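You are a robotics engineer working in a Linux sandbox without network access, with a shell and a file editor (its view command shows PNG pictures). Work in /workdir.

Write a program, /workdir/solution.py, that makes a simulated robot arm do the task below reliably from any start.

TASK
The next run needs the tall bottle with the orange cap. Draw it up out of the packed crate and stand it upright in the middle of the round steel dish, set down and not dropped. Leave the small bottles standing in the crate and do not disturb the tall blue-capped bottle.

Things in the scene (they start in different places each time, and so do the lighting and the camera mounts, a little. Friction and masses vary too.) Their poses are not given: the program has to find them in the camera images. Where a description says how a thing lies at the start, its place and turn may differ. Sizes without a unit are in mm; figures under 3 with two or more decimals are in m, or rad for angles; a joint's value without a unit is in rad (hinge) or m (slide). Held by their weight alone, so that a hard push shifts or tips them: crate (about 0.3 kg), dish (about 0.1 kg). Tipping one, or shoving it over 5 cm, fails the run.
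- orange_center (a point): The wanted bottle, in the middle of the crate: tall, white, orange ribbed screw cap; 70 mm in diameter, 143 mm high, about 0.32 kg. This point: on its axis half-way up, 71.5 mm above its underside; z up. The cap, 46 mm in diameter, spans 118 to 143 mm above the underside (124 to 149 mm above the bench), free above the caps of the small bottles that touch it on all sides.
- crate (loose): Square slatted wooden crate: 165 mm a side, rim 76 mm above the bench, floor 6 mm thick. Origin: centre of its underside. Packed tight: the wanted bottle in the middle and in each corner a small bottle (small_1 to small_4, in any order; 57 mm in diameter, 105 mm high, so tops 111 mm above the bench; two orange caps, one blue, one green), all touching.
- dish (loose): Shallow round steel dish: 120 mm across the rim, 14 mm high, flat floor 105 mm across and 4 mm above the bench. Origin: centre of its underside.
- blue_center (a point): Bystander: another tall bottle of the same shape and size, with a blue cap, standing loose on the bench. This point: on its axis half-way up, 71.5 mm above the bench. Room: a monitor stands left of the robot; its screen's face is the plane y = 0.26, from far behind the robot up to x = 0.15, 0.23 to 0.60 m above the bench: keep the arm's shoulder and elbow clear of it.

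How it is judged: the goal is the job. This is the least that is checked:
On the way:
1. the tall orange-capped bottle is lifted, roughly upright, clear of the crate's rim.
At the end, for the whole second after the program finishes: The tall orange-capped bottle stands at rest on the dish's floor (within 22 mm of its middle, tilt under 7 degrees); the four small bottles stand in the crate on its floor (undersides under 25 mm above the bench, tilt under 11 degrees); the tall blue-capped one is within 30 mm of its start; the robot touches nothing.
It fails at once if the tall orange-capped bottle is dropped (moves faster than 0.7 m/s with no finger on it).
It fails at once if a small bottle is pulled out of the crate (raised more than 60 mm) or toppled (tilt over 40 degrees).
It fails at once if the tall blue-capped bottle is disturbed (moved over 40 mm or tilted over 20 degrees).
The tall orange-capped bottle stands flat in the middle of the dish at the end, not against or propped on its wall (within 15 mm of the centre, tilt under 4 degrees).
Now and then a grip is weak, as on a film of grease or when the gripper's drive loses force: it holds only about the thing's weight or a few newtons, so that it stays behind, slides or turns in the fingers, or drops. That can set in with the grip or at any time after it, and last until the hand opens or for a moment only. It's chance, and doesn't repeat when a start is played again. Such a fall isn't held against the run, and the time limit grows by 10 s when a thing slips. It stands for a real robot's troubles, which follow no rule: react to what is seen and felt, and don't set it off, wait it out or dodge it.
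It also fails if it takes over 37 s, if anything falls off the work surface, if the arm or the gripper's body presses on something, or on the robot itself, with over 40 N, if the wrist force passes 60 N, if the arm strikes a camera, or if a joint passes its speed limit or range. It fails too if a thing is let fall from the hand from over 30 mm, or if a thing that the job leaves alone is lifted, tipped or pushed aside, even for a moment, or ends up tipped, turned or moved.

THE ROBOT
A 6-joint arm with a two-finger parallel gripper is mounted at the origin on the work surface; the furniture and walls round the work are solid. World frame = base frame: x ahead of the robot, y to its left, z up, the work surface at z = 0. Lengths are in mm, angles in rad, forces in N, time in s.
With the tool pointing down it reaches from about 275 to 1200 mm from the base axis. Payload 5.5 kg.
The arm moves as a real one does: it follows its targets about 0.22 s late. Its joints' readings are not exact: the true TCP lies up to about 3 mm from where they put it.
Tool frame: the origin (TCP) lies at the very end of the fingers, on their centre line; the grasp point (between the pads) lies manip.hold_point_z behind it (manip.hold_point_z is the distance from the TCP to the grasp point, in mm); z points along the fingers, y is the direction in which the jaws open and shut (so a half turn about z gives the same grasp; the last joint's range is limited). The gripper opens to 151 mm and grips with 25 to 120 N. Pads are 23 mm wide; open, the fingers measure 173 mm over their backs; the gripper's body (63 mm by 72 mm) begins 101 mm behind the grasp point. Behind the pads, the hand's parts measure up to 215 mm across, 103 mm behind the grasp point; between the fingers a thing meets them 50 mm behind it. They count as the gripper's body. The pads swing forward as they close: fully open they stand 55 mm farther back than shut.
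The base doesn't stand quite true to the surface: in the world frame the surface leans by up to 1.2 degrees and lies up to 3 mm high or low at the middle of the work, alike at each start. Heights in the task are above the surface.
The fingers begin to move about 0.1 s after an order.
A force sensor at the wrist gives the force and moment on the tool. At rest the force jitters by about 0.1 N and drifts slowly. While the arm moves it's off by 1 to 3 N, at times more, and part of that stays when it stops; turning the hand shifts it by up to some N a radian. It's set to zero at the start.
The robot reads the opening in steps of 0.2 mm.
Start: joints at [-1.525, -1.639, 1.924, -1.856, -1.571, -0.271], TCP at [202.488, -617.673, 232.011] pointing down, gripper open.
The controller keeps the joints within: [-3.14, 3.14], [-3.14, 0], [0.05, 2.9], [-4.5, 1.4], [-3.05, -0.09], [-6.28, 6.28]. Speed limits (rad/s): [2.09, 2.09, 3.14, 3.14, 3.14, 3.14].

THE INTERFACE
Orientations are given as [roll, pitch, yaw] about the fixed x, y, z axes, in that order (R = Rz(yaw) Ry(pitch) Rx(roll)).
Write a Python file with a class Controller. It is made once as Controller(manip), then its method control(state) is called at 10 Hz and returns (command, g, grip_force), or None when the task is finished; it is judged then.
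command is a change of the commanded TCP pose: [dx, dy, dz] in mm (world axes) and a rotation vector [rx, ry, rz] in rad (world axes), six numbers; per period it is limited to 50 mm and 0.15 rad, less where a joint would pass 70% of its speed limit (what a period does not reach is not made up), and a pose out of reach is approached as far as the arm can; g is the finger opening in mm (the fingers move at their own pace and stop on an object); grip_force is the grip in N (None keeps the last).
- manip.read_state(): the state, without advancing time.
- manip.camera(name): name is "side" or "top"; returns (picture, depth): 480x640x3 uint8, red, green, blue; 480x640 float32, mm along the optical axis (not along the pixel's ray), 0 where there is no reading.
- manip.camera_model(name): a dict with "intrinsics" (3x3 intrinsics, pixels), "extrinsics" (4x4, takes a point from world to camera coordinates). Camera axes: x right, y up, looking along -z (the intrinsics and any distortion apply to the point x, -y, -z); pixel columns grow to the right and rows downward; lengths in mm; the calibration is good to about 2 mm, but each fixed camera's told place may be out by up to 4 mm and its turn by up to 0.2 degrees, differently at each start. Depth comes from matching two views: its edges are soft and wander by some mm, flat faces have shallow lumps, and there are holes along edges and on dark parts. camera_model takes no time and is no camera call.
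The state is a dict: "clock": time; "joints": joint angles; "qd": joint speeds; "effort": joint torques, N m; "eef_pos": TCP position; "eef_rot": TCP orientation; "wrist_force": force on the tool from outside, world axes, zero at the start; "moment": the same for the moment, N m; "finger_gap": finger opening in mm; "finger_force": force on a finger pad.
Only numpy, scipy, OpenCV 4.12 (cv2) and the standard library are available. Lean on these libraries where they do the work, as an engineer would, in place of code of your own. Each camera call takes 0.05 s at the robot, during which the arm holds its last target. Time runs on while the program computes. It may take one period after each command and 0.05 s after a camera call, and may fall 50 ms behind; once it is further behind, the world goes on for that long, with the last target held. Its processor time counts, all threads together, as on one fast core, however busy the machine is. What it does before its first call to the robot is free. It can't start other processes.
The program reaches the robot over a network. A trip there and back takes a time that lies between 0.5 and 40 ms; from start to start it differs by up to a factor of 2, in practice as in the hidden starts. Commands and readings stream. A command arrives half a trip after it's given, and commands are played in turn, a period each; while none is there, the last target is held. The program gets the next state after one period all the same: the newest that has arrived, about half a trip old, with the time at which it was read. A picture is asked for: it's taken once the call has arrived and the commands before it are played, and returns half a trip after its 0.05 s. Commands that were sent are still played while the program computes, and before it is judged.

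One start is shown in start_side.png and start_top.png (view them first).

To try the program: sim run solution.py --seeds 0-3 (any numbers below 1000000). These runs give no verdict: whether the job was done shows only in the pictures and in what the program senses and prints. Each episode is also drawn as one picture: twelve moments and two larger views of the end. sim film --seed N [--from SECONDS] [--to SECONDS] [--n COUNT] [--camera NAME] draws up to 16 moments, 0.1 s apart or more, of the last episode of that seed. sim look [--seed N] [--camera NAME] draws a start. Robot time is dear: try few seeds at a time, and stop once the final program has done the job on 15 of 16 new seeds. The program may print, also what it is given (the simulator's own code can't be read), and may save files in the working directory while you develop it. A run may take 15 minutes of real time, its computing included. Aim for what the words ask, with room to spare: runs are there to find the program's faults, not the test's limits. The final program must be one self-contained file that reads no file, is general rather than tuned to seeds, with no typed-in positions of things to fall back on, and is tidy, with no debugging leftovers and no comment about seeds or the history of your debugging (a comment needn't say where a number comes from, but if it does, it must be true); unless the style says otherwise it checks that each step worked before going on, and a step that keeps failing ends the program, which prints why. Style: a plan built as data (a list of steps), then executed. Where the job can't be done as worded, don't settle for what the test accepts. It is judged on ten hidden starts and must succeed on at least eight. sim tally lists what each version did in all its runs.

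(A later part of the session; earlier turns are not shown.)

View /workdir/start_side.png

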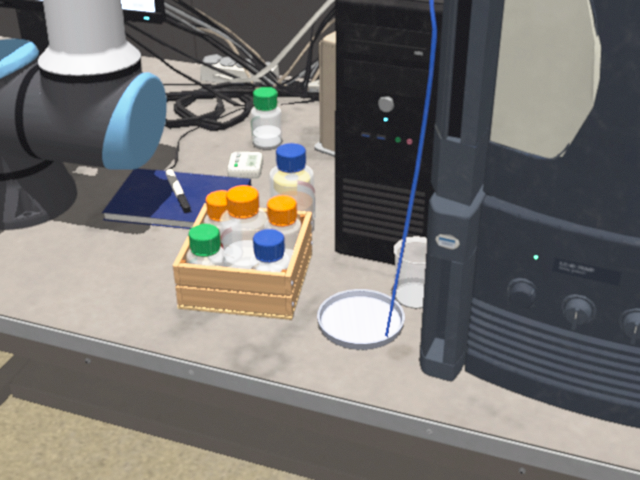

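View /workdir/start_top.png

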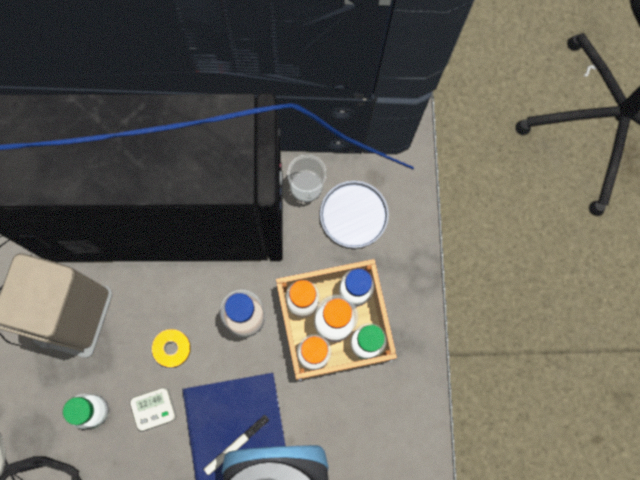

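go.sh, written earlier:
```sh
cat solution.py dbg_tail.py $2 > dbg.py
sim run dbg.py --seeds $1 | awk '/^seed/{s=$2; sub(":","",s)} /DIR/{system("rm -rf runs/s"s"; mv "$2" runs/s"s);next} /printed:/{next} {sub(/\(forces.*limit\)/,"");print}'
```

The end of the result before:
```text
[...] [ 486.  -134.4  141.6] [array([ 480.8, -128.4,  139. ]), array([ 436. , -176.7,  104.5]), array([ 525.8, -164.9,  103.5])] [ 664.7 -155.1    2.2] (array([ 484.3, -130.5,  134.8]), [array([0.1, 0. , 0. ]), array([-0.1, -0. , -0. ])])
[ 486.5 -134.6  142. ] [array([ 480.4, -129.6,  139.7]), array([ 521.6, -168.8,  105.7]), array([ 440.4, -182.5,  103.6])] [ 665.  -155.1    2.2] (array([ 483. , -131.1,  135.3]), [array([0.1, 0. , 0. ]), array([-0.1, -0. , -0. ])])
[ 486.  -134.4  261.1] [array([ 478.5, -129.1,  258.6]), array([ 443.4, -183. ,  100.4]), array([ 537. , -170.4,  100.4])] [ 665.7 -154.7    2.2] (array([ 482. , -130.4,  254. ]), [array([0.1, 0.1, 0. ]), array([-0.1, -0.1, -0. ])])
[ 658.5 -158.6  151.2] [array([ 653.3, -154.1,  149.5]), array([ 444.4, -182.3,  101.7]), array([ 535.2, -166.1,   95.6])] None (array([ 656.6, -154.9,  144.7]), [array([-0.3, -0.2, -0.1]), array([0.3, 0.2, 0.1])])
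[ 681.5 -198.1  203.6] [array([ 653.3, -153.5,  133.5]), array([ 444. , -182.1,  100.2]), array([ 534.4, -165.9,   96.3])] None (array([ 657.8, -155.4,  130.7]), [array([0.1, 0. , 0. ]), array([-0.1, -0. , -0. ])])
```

```bash
cd /workdir; bash go.sh 0,4,10,12; cat runs/s0/log | awk 'NR>25'
```

```text
seed 0: ran (16.44 s, 0.05 s of it while the program computed)
  peaks : {'wrist_N': 13.96, 'joint_speed': 0.38}
       cap [ 412.1 -150.6  137.8] -> (array([-1.7, -2.2,  4.5]), 2.7)
       cap [ 410.4 -152.8  264. ] -> (array([ 0.5,  1. , -1.2]), 1.7)
       cap [ 591.7 -160.6  163.1] -> (array([ 1.6,  0.5, -2.9]), 1.0)
       cap [ 592.  -160.8  137.4] -> (array([ 1.3, -0.1, -3.4]), 1.3)
    The bottle stands 1.3 mm from the dish's middle.
seed 4: ran (15.81 s)
  peaks : {'wrist_N': 13.05, 'joint_speed': 0.39}
       cap [ 454.2 -105.7  130.2] -> (array([0.5, 0. , 5.6]), 0.2)
       cap [ 454.8 -105.7  260.8] -> (array([-0.8,  0.4,  1.2]), 0.5)
       cap [ 625.7 -112.3  159.9] -> (array([-1.8, -0.4, -0.2]), 0.3)
       cap [ 626.  -112.4  134.2] -> (array([ 1.4, -0.2, -1.5]), 0.4)
    The bottle stands 1.4 mm from the dish's middle.
seed 10: ran (16.2 s)
  peaks : {'wrist_N': 8.88, 'joint_speed': 0.44}
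       cap [ 472.3 -119.   134.5] -> (array([ 0.1, -0.6,  8.3]), 0.1)
       cap [ 472.5 -119.8  264.2] -> (array([-1.1,  0. , -0.2]), 0.0)
       cap [ 666.7 -163.7  163.3] -> (array([-3.2,  0.1, -1.9]), 0.2)
       cap [ 667.  -163.8  137.6] -> (array([ 1.6,  0.2, -2.4]), 0.3)
    The bottle stands 1.6 mm from the dish's middle.
seed 12: ran (27.54 s)
  peaks : {'wrist_N': 29.77, 'joint_speed': 0.43}
       cap [ 430.5 -128.1  137.1] -> (array([-0.9, -1.8,  1. ]), 2.4)
       cap [ 429.7 -130.   261.9] -> (array([-0.7, -0.1, -4.2]), 0.3)
    8.0 s, lift: the bottle slid in the fingers; trying again.
       cap [ 428.5 -129.6  137.3] -> (array([ 1.2, -0.6,  0.3]), 0.0)
       cap [ 429.8 -130.3  261.9] -> (array([-1. ,  0.5,  1. ]), 0.3)
       cap [ 642.7 -121.2  161. ] -> (array([-2.8, -0. , -0.3]), 0.1)
       cap [ 643.  -121.4  135.3] -> (array([ 2.5, -0.9, -0.1]), 0.1)
    The bottle stands 2.6 mm from the dish's middle.
seed 0 drawn, picture: /workdir/pics/film_22_0.png
seed 4 drawn, picture: /workdir/pics/film_22_4.png
seed 10 drawn, picture: /workdir/pics/film_22_10.png
seed 12 drawn, picture: /workdir/pics/film_22_12.png
4 run
2.67 approach p 408.9 -156.1 184.8 h -61 F 0.1 0.4 -0.0 M -1.537 -0.911 -0.031 g 68.0 68.0 f 0.0
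2.77 straddle_cap p 409.7 -154.2 184.6 h -61 F 0.1 0.2 -0.2 M -1.574 -0.894 -0.003 g 68.0 68.0 f 0.0
2.88 straddle_cap p 410.1 -153.4 184.5 h -61 F -0.1 -0.2 0.2 M -1.589 -0.896 0.005 g 68.0 68.0 f 0.0
2.98 straddle_cap p 410.2 -153.0 184.3 h -61 F -0.1 -0.1 0.4 M -1.564 -0.873 -0.010 g 68.0 68.0 f 0.0
3.08 straddle_cap p 410.3 -152.9 183.4 h -61 F 0.1 0.2 0.6 M -1.562 -0.885 -0.003 g 68.0 68.0 f 0.0
3.17 straddle_cap p 410.4 -152.8 181.2 h -61 F -0.2 -0.1 0.4 M -1.559 -0.862 0.014 g 68.0 68.0 f 0.0
3.27 straddle_cap p 410.4 -152.8 177.1 h -61 F -0.0 0.0 0.9 M -1.558 -0.856 0.011 g 68.0 68.0 f 0.0
3.38 straddle_cap p 410.4 -152.8 171.4 h -61 F -0.4 -0.3 0.4 M -1.572 -0.880 0.005 g 68.0 68.0 f 0.0
3.48 straddle_cap p 410.4 -152.8 164.6 h -61 F -0.2 0.2 0.2 M -1.563 -0.876 0.007 g 68.0 68.0 f 0.0
3.58 straddle_cap p 410.4 -152.8 157.7 h -61 F -0.0 -0.2 0.1 M -1.611 -0.896 -0.001 g 68.0 68.0 f 0.0
3.67 straddle_cap p 410.3 -152.7 151.8 h -61 F -0.5 -0.1 0.0 M -1.611 -0.897 0.004 g 68.0 68.0 f 0.0
3.77 straddle_cap p 410.3 -152.7 147.4 h -61 F -0.1 -0.2 0.2 M -1.623 -0.900 -0.000 g 68.0 68.0 f 0.0
3.88 straddle_cap p 410.3 -152.7 144.7 h -61 F 0.0 0.1 0.2 M -1.620 -0.904 0.003 g 68.0 68.0 f 0.0
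3.98 straddle_cap p 410.3 -152.7 143.4 h -61 F -0.2 -0.0 0.2 M -1.604 -0.906 0.009 g 68.0 68.0 f 0.0
4.08 centre_jaws p 410.3 -152.7 142.9 h -61 F -0.2 0.1 0.4 M -1.587 -0.897 -0.003 g 68.0 68.0 f 0.0
4.17 centre_jaws p 410.3 -152.7 142.6 h -61 F -0.2 0.1 0.3 M -1.585 -0.898 0.020 g 68.0 68.0 f 0.0
4.28 centre_jaws p 410.4 -152.7 142.5 h -61 F -0.1 0.1 0.4 M -1.579 -0.892 0.011 g 66.0 68.0 f 0.0
4.38 centre_jaws p 410.3 -152.7 142.5 h -61 F -0.1 0.1 0.3 M -1.585 -0.892 0.014 g 64.0 68.0 f 0.0
4.47 centre_jaws p 410.3 -152.7 142.4 h -61 F -0.1 0.3 0.2 M -1.582 -0.872 0.004 g 62.0 66.0 f 0.0
4.58 centre_jaws p 410.4 -152.7 142.4 h -61 F -0.1 0.1 0.3 M -1.588 -0.901 0.008 g 60.0 63.9 f 0.0
4.67 centre_jaws p 410.3 -152.7 142.4 h -61 F -0.2 0.1 0.2 M -1.585 -0.896 0.010 g 58.0 62.0 f 0.0
4.78 centre_jaws p 410.3 -152.7 142.4 h -61 F -0.2 0.1 0.3 M -1.595 -0.885 0.009 g 56.0 60.1 f 0.0
4.88 centre_jaws p 410.3 -152.7 142.4 h -61 F -0.2 0.1 0.3 M -1.573 -0.886 0.014 g 54.0 58.0 f 0.0
4.97 centre_jaws p 410.4 -152.7 142.4 h -61 F -0.2 0.1 0.2 M -1.586 -0.882 0.011 g 52.0 56.1 f 0.0
5.08 centre_jaws p 410.3 -152.7 142.4 h -61 F -0.1 0.1 0.3 M -1.591 -0.878 0.028 g 50.0 54.0 f 0.0
5.17 centre_jaws p 410.3 -152.7 142.4 h -61 F -0.2 0.1 0.3 M -1.582 -0.884 0.015 g 48.0 52.0 f 0.0
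5.28 centre_jaws p 410.4 -152.7 142.4 h -61 F -0.2 0.1 0.3 M -1.584 -0.882 0.014 g 46.0 49.9 f 0.0
5.38 centre_jaws p 410.4 -152.7 142.5 h -61 F 0.7 0.7 0.4 M -1.412 -1.140 -0.193 g 48.0 48.0 f 0.5
5.47 centre_jaws p 410.5 -152.7 142.5 h -61 F 1.1 0.7 0.9 M -1.239 -1.206 -0.296 g 48.0 46.1 f 0.7
5.58 centre_jaws p 410.4 -152.7 142.4 h -61 F -0.1 0.0 0.1 M -1.594 -0.888 0.014 g 48.0 48.0 f 0.0
5.67 centre_jaws p 410.6 -152.6 142.4 h -61 F 0.0 0.0 0.3 M -1.589 -0.895 0.014 g 48.0 48.0 f 0.0
5.78 grip p 410.9 -152.4 142.4 h -61 F -0.1 -0.1 0.4 M -1.571 -0.897 0.004 g 34.0 48.0 f 0.0
5.88 grip p 411.1 -152.3 142.4 h -61 F -0.1 -0.0 0.3 M -1.584 -0.896 -0.001 g 34.0 48.0 f 0.0
5.97 grip p 411.3 -152.6 142.8 h -61 F -1.1 -1.6 9.3 M -0.456 0.509 0.388 g 34.0 43.6 f 45.9
6.08 grip p 411.3 -152.6 142.8 h -61 F -1.4 -1.9 9.2 M -0.523 0.613 0.453 g 34.0 43.6 f 46.0
6.17 take_weight p 411.3 -152.6 142.8 h -61 F -1.5 -1.9 9.1 M -0.532 0.638 0.476 g 34.0 43.6 f 46.0
6.28 take_weight p 411.3 -152.5 142.8 h -61 F -1.5 -1.9 8.4 M -0.698 0.531 0.479 g 34.0 43.6 f 46.0
6.38 take_weight p 411.3 -152.5 142.9 h -61 F -0.1 -0.8 0.1 M -1.933 -0.760 0.160 g 34.0 43.6 f 46.0
6.47 take_weight p 411.2 -152.2 143.7 h -61 F -0.2 -0.0 -4.2 M -2.512 -1.433 0.001 g 34.0 43.6 f 46.6
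6.58 take_weight p 411.1 -152.2 145.8 h -61 F -0.3 -0.3 -4.0 M -2.496 -1.395 0.009 g 34.0 43.6 f 46.6
6.67 take_weight p 411.2 -152.2 148.3 h -61 F 0.0 -0.1 -3.6 M -2.429 -1.378 0.006 g 34.0 43.6 f 46.6
6.78 take_weight p 411.2 -152.2 150.3 h -61 F -0.2 -0.2 -3.8 M -2.430 -1.374 0.001 g 34.0 43.6 f 46.6
6.88 lift p 411.2 -152.2 151.4 h -61 F -0.1 -0.1 -3.7 M -2.441 -1.365 -0.000 g 34.0 43.6 f 46.6
6.97 lift p 411.2 -152.2 151.9 h -61 F -0.1 -0.1 -3.9 M -2.470 -1.400 0.010 g 34.0 43.6 f 46.6
7.08 lift p 411.2 -152.2 152.5 h -61 F -0.0 -0.2 -4.2 M -2.539 -1.437 -0.002 g 34.0 43.6 f 46.6
7.17 lift p 411.1 -152.1 154.4 h -61 F -0.1 0.0 -4.6 M -2.587 -1.465 0.003 g 34.0 43.6 f 46.6
7.28 lift p 411.1 -152.1 159.4 h -61 F -0.0 -0.4 -5.3 M -2.602 -1.471 0.001 g 34.0 43.6 f 46.6
7.38 lift p 411.1 -152.2 168.6 h -61 F 0.4 -0.1 -5.0 M -2.594 -1.468 0.002 g 34.0 43.6 f 46.6
7.47 lift p 411.2 -152.3 182.0 h -61 F -0.3 0.3 -4.6 M -2.569 -1.456 0.012 g 34.0 43.6 f 46.6
7.58 lift p 411.4 -152.4 198.5 h -61 F 0.4 0.2 -5.0 M -2.484 -1.421 0.002 g 34.0 43.6 f 46.6
7.67 lift p 411.5 -152.6 216.4 h -61 F -1.0 -0.0 -3.9 M -2.351 -1.319 0.003 g 34.0 43.6 f 46.6
7.78 lift p 411.5 -152.6 233.5 h -61 F -0.4 0.3 -3.2 M -2.287 -1.275 0.011 g 34.0 43.6 f 46.6
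7.88 lift p 411.5 -152.6 247.8 h -61 F -0.0 0.7 -2.5 M -2.257 -1.259 0.011 g 34.0 43.6 f 46.6
7.97 lift p 411.4 -152.5 258.0 h -61 F -0.5 -0.1 -3.0 M -2.260 -1.250 0.017 g 34.0 43.6 f 46.6
8.07 lift p 411.4 -152.4 264.0 h -61 F -0.1 0.5 -3.3 M -2.282 -1.288 0.008 g 34.0 43.6 f 46.6
8.18 carry p 411.3 -152.3 267.0 h -61 F -0.4 0.2 -3.5 M -2.317 -1.311 0.019 g 34.0 43.6 f 46.6
8.40 carry p 411.2 -152.2 268.9 h -62 F -0.3 -0.1 -3.7 M -2.345 -1.324 0.010 g 34.0 43.6 f 46.6
8.50 carry p 411.4 -152.3 269.1 h -64 F -0.3 0.2 -3.8 M -2.329 -1.268 0.029 g 34.0 43.6 f 46.6
8.60 carry p 412.7 -152.2 269.2 h -69 F -0.3 -0.1 -4.0 M -2.359 -1.235 0.045 g 34.0 43.6 f 46.6
8.70 carry p 416.2 -152.3 269.2 h -74 F -0.7 -0.2 -3.6 M -2.374 -1.142 0.062 g 34.0 43.6 f 46.6
8.80 carry p 423.1 -152.5 269.1 h -81 F -0.2 0.4 -4.1 M -2.429 -1.037 0.074 g 34.0 43.6 f 46.6
8.90 carry p 434.0 -152.8 268.9 h -89 F -0.5 -0.6 -4.0 M -2.513 -0.874 0.088 g 34.0 43.6 f 46.6
9.00 carry p 448.7 -153.3 268.6 h -97 F -0.6 -0.9 -3.0 M -2.606 -0.651 0.074 g 34.0 43.6 f 46.6
9.10 carry p 466.8 -153.9 268.2 h -105 F -0.9 -0.7 -3.8 M -2.685 -0.395 0.057 g 34.0 43.6 f 46.6
9.20 carry p 487.1 -154.7 267.8 h -111 F 0.1 -1.2 -4.4 M -2.729 -0.085 0.037 g 34.0 43.6 f 46.6
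9.30 carry p 508.6 -155.9 267.5 h -117 F -0.3 -0.8 -4.4 M -2.722 0.228 0.012 g 34.0 43.6 f 46.6
9.40 carry p 529.5 -157.1 267.3 h -121 F -0.9 -0.6 -2.6 M -2.673 0.559 -0.003 g 34.0 43.6 f 46.6
9.50 carry p 548.4 -158.3 267.4 h -124 F -0.2 -0.2 -3.5 M -2.565 0.801 -0.037 g 34.0 43.6 f 46.6
9.60 carry p 564.3 -159.1 267.7 h -125 F 1.8 -0.9 -2.5 M -2.474 1.028 -0.040 g 34.0 43.6 f 46.6
9.70 carry p 576.2 -159.6 268.1 h -125 F 0.9 0.1 -4.0 M -2.358 1.208 -0.041 g 34.0 43.6 f 46.6
9.80 lower p 584.2 -159.9 268.5 h -125 F 0.6 0.1 -3.6 M -2.296 1.338 -0.028 g 34.0 43.6 f 46.6
9.90 lower p 588.6 -160.0 268.7 h -125 F 0.1 0.1 -3.9 M -2.246 1.445 -0.009 g 34.0 43.6 f 46.6
10.00 lower p 590.9 -160.1 268.6 h -125 F 0.3 -0.0 -3.7 M -2.211 1.484 0.015 g 34.0 43.6 f 46.6
10.10 lower p 591.9 -160.2 267.1 h -125 F 0.6 -0.2 -2.9 M -2.158 1.493 0.014 g 34.0 43.6 f 46.6
10.20 lower p 592.4 -160.3 262.6 h -125 F 0.1 0.0 -3.1 M -2.146 1.507 0.030 g 34.0 43.6 f 46.6
10.30 lower p 592.7 -160.4 254.4 h -125 F 0.4 -0.6 -2.4 M -2.124 1.493 0.017 g 34.0 43.6 f 46.6
10.40 lower p 592.8 -160.5 242.3 h -125 F 0.0 0.0 -2.7 M -2.149 1.509 0.034 g 34.0 43.6 f 46.6
10.50 lower p 592.9 -160.6 227.4 h -125 F 0.5 -0.7 -2.7 M -2.212 1.552 0.028 g 34.0 43.6 f 46.6
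10.60 lower p 592.9 -160.6 211.3 h -125 F 0.8 -0.8 -3.9 M -2.255 1.575 0.017 g 34.0 43.6 f 46.6
10.70 lower p 592.8 -160.5 195.9 h -125 F 1.1 -0.8 -3.4 M -2.299 1.601 0.033 g 34.0 43.6 f 46.6
10.80 lower p 592.7 -160.4 183.1 h -125 F -0.3 -1.2 -4.4 M -2.332 1.613 0.039 g 34.0 43.6 f 46.6
10.90 lower p 592.6 -160.2 174.0 h -125 F 0.8 -0.6 -4.9 M -2.338 1.639 0.035 g 34.0 43.6 f 46.6
11.00 lower p 592.5 -160.1 168.7 h -125 F 0.5 -0.4 -4.7 M -2.302 1.600 0.031 g 34.0 43.6 f 46.6
11.10 align p 592.5 -160.1 166.1 h -125 F 0.3 -0.7 -4.2 M -2.279 1.579 0.024 g 34.0 43.6 f 46.6
11.32 align p 592.6 -160.2 164.4 h -125 F 0.0 -0.4 -3.9 M -2.244 1.559 0.015 g 34.0 43.6 f 46.6
11.43 align p 592.6 -160.2 164.0 h -125 F 0.3 -0.5 -3.8 M -2.229 1.553 0.009 g 34.0 43.6 f 46.6
11.53 align p 592.5 -160.3 163.0 h -125 F 0.3 -0.4 -3.6 M -2.193 1.536 0.023 g 34.0 43.6 f 46.6
11.62 align p 592.4 -160.4 160.8 h -125 F 0.2 -0.5 -3.1 M -2.198 1.538 0.016 g 34.0 43.6 f 46.6
11.72 align p 592.2 -160.5 157.3 h -125 F 0.5 -0.6 -3.2 M -2.227 1.554 0.017 g 34.0 43.6 f 46.6
11.82 align p 591.8 -160.6 153.2 h -125 F -0.1 -0.5 -3.7 M -2.241 1.583 0.026 g 34.0 43.6 f 46.6
11.93 set_down p 591.6 -160.7 149.7 h -125 F 0.6 -0.6 -3.9 M -2.261 1.593 0.008 g 34.0 43.6 f 46.6
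12.03 set_down p 591.4 -160.7 147.4 h -125 F 0.3 -0.6 -4.1 M -2.269 1.589 0.029 g 34.0 43.6 f 46.6
12.12 set_down p 591.3 -160.8 146.0 h -125 F 0.5 -0.4 -3.8 M -2.251 1.575 0.041 g 34.0 43.6 f 46.6
12.22 set_down p 591.3 -160.8 145.1 h -125 F 0.3 -0.2 -3.7 M -2.256 1.565 0.030 g 34.0 43.6 f 46.6
12.32 set_down p 591.3 -160.8 144.2 h -125 F 0.2 -0.1 -3.7 M -2.236 1.564 0.024 g 34.0 43.6 f 46.6
12.43 set_down p 591.3 -160.8 143.5 h -125 F 0.2 -0.1 -3.8 M -2.243 1.573 0.023 g 34.0 43.6 f 46.6
12.53 set_down p 591.3 -160.8 142.8 h -125 F 0.4 -0.1 -3.7 M -2.241 1.560 0.026 g 34.0 43.6 f 46.6
12.62 set_down p 591.3 -160.8 142.0 h -125 F 0.4 -0.2 -3.7 M -2.243 1.561 0.023 g 34.0 43.6 f 46.6
12.72 set_down p 591.3 -160.8 141.3 h -125 F 0.4 -0.2 -3.6 M -2.232 1.552 0.019 g 34.0 43.6 f 46.6
12.82 set_down p 591.2 -160.8 140.6 h -125 F 0.5 -0.2 -3.7 M -2.241 1.557 0.033 g 34.0 43.6 f 46.6
12.93 set_down p 591.3 -160.8 140.0 h -125 F 0.4 0.1 0.9 M -1.143 1.108 0.069 g 34.0 43.6 f 47.0
13.03 set_down p 591.7 -160.9 139.8 h -125 F -0.1 1.1 8.7 M 0.830 0.659 0.315 g 34.0 43.6 f 47.7
13.12 set_down p 592.0 -161.0 139.6 h -125 F -0.8 1.9 15.1 M 2.284 0.319 0.482 g 34.0 43.6 f 48.2
13.22 set_down p 592.0 -161.1 139.7 h -125 F -0.7 1.4 10.5 M 1.222 0.654 0.384 g 34.0 43.6 f 47.9
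13.32 release p 591.8 -161.0 139.8 h -125 F -0.2 0.6 6.3 M 0.152 0.846 0.223 g 58.0 43.6 f 47.5
13.43 release p 591.7 -161.0 139.9 h -125 F 0.1 0.5 4.4 M -0.389 0.900 0.133 g 58.0 43.6 f 47.3
13.53 release p 591.5 -161.0 139.7 h -125 F 0.2 -0.4 0.5 M -1.493 1.049 0.010 g 58.0 56.4 f 0.0
13.62 release p 591.5 -161.0 139.8 h -125 F 0.2 -0.4 0.3 M -1.509 1.026 0.012 g 58.0 58.0 f 0.0
13.72 release p 591.5 -161.0 139.8 h -125 F 0.1 -0.4 0.4 M -1.511 1.035 0.017 g 58.0 58.0 f 0.0
13.82 withdraw p 591.5 -161.0 139.8 h -125 F 0.3 -0.4 0.4 M -1.503 1.030 0.013 g 58.0 58.0 f 0.0
13.93 withdraw p 591.5 -161.0 139.8 h -125 F 0.3 -0.5 0.4 M -1.523 1.042 0.008 g 58.0 58.0 f 0.0
14.03 withdraw p 591.3 -161.1 140.1 h -125 F 0.2 -0.2 -0.0 M -1.506 1.039 0.016 g 58.0 58.0 f 0.0
14.12 withdraw p 590.6 -162.1 141.8 h -125 F 0.6 0.2 -0.3 M -1.508 1.032 0.008 g 58.0 58.0 f 0.0
14.22 withdraw p 588.7 -164.7 146.3 h -125 F 0.8 0.4 -0.5 M -1.499 1.035 0.013 g 58.0 58.0 f 0.0
14.32 withdraw p 585.7 -169.3 154.2 h -125 F 0.6 0.2 -0.4 M -1.516 1.041 0.018 g 58.0 58.0 f 0.0
14.43 withdraw p 581.5 -175.5 164.7 h -125 F 0.1 -0.2 -0.3 M -1.519 1.042 0.022 g 58.0 58.0 f 0.0
14.53 withdraw p 577.0 -182.4 176.4 h -125 F 0.6 -0.1 0.8 M -1.497 1.036 0.026 g 58.0 58.0 f 0.0
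14.62 withdraw p 572.7 -188.7 187.4 h -125 F 0.1 -0.9 0.7 M -1.509 1.033 0.018 g 58.0 58.0 f 0.0
14.72 withdraw p 569.3 -193.4 195.7 h -125 F 0.1 -1.2 1.1 M -1.509 1.031 0.017 g 58.0 58.0 f 0.0
14.82 withdraw p 567.2 -196.3 200.8 h -125 F -0.2 -0.5 0.8 M -1.515 1.026 0.011 g 58.0 58.0 f 0.0
14.93 inspect p 566.1 -197.6 203.4 h -125 F 0.4 -0.7 0.2 M -1.502 1.039 0.013 g 58.0 58.0 f 0.0
15.03 - p 565.6 -198.2 204.5 h -125 F 0.2 -0.4 0.3 M -1.498 1.030 0.019 g 58.0 58.0 f 0.0
```

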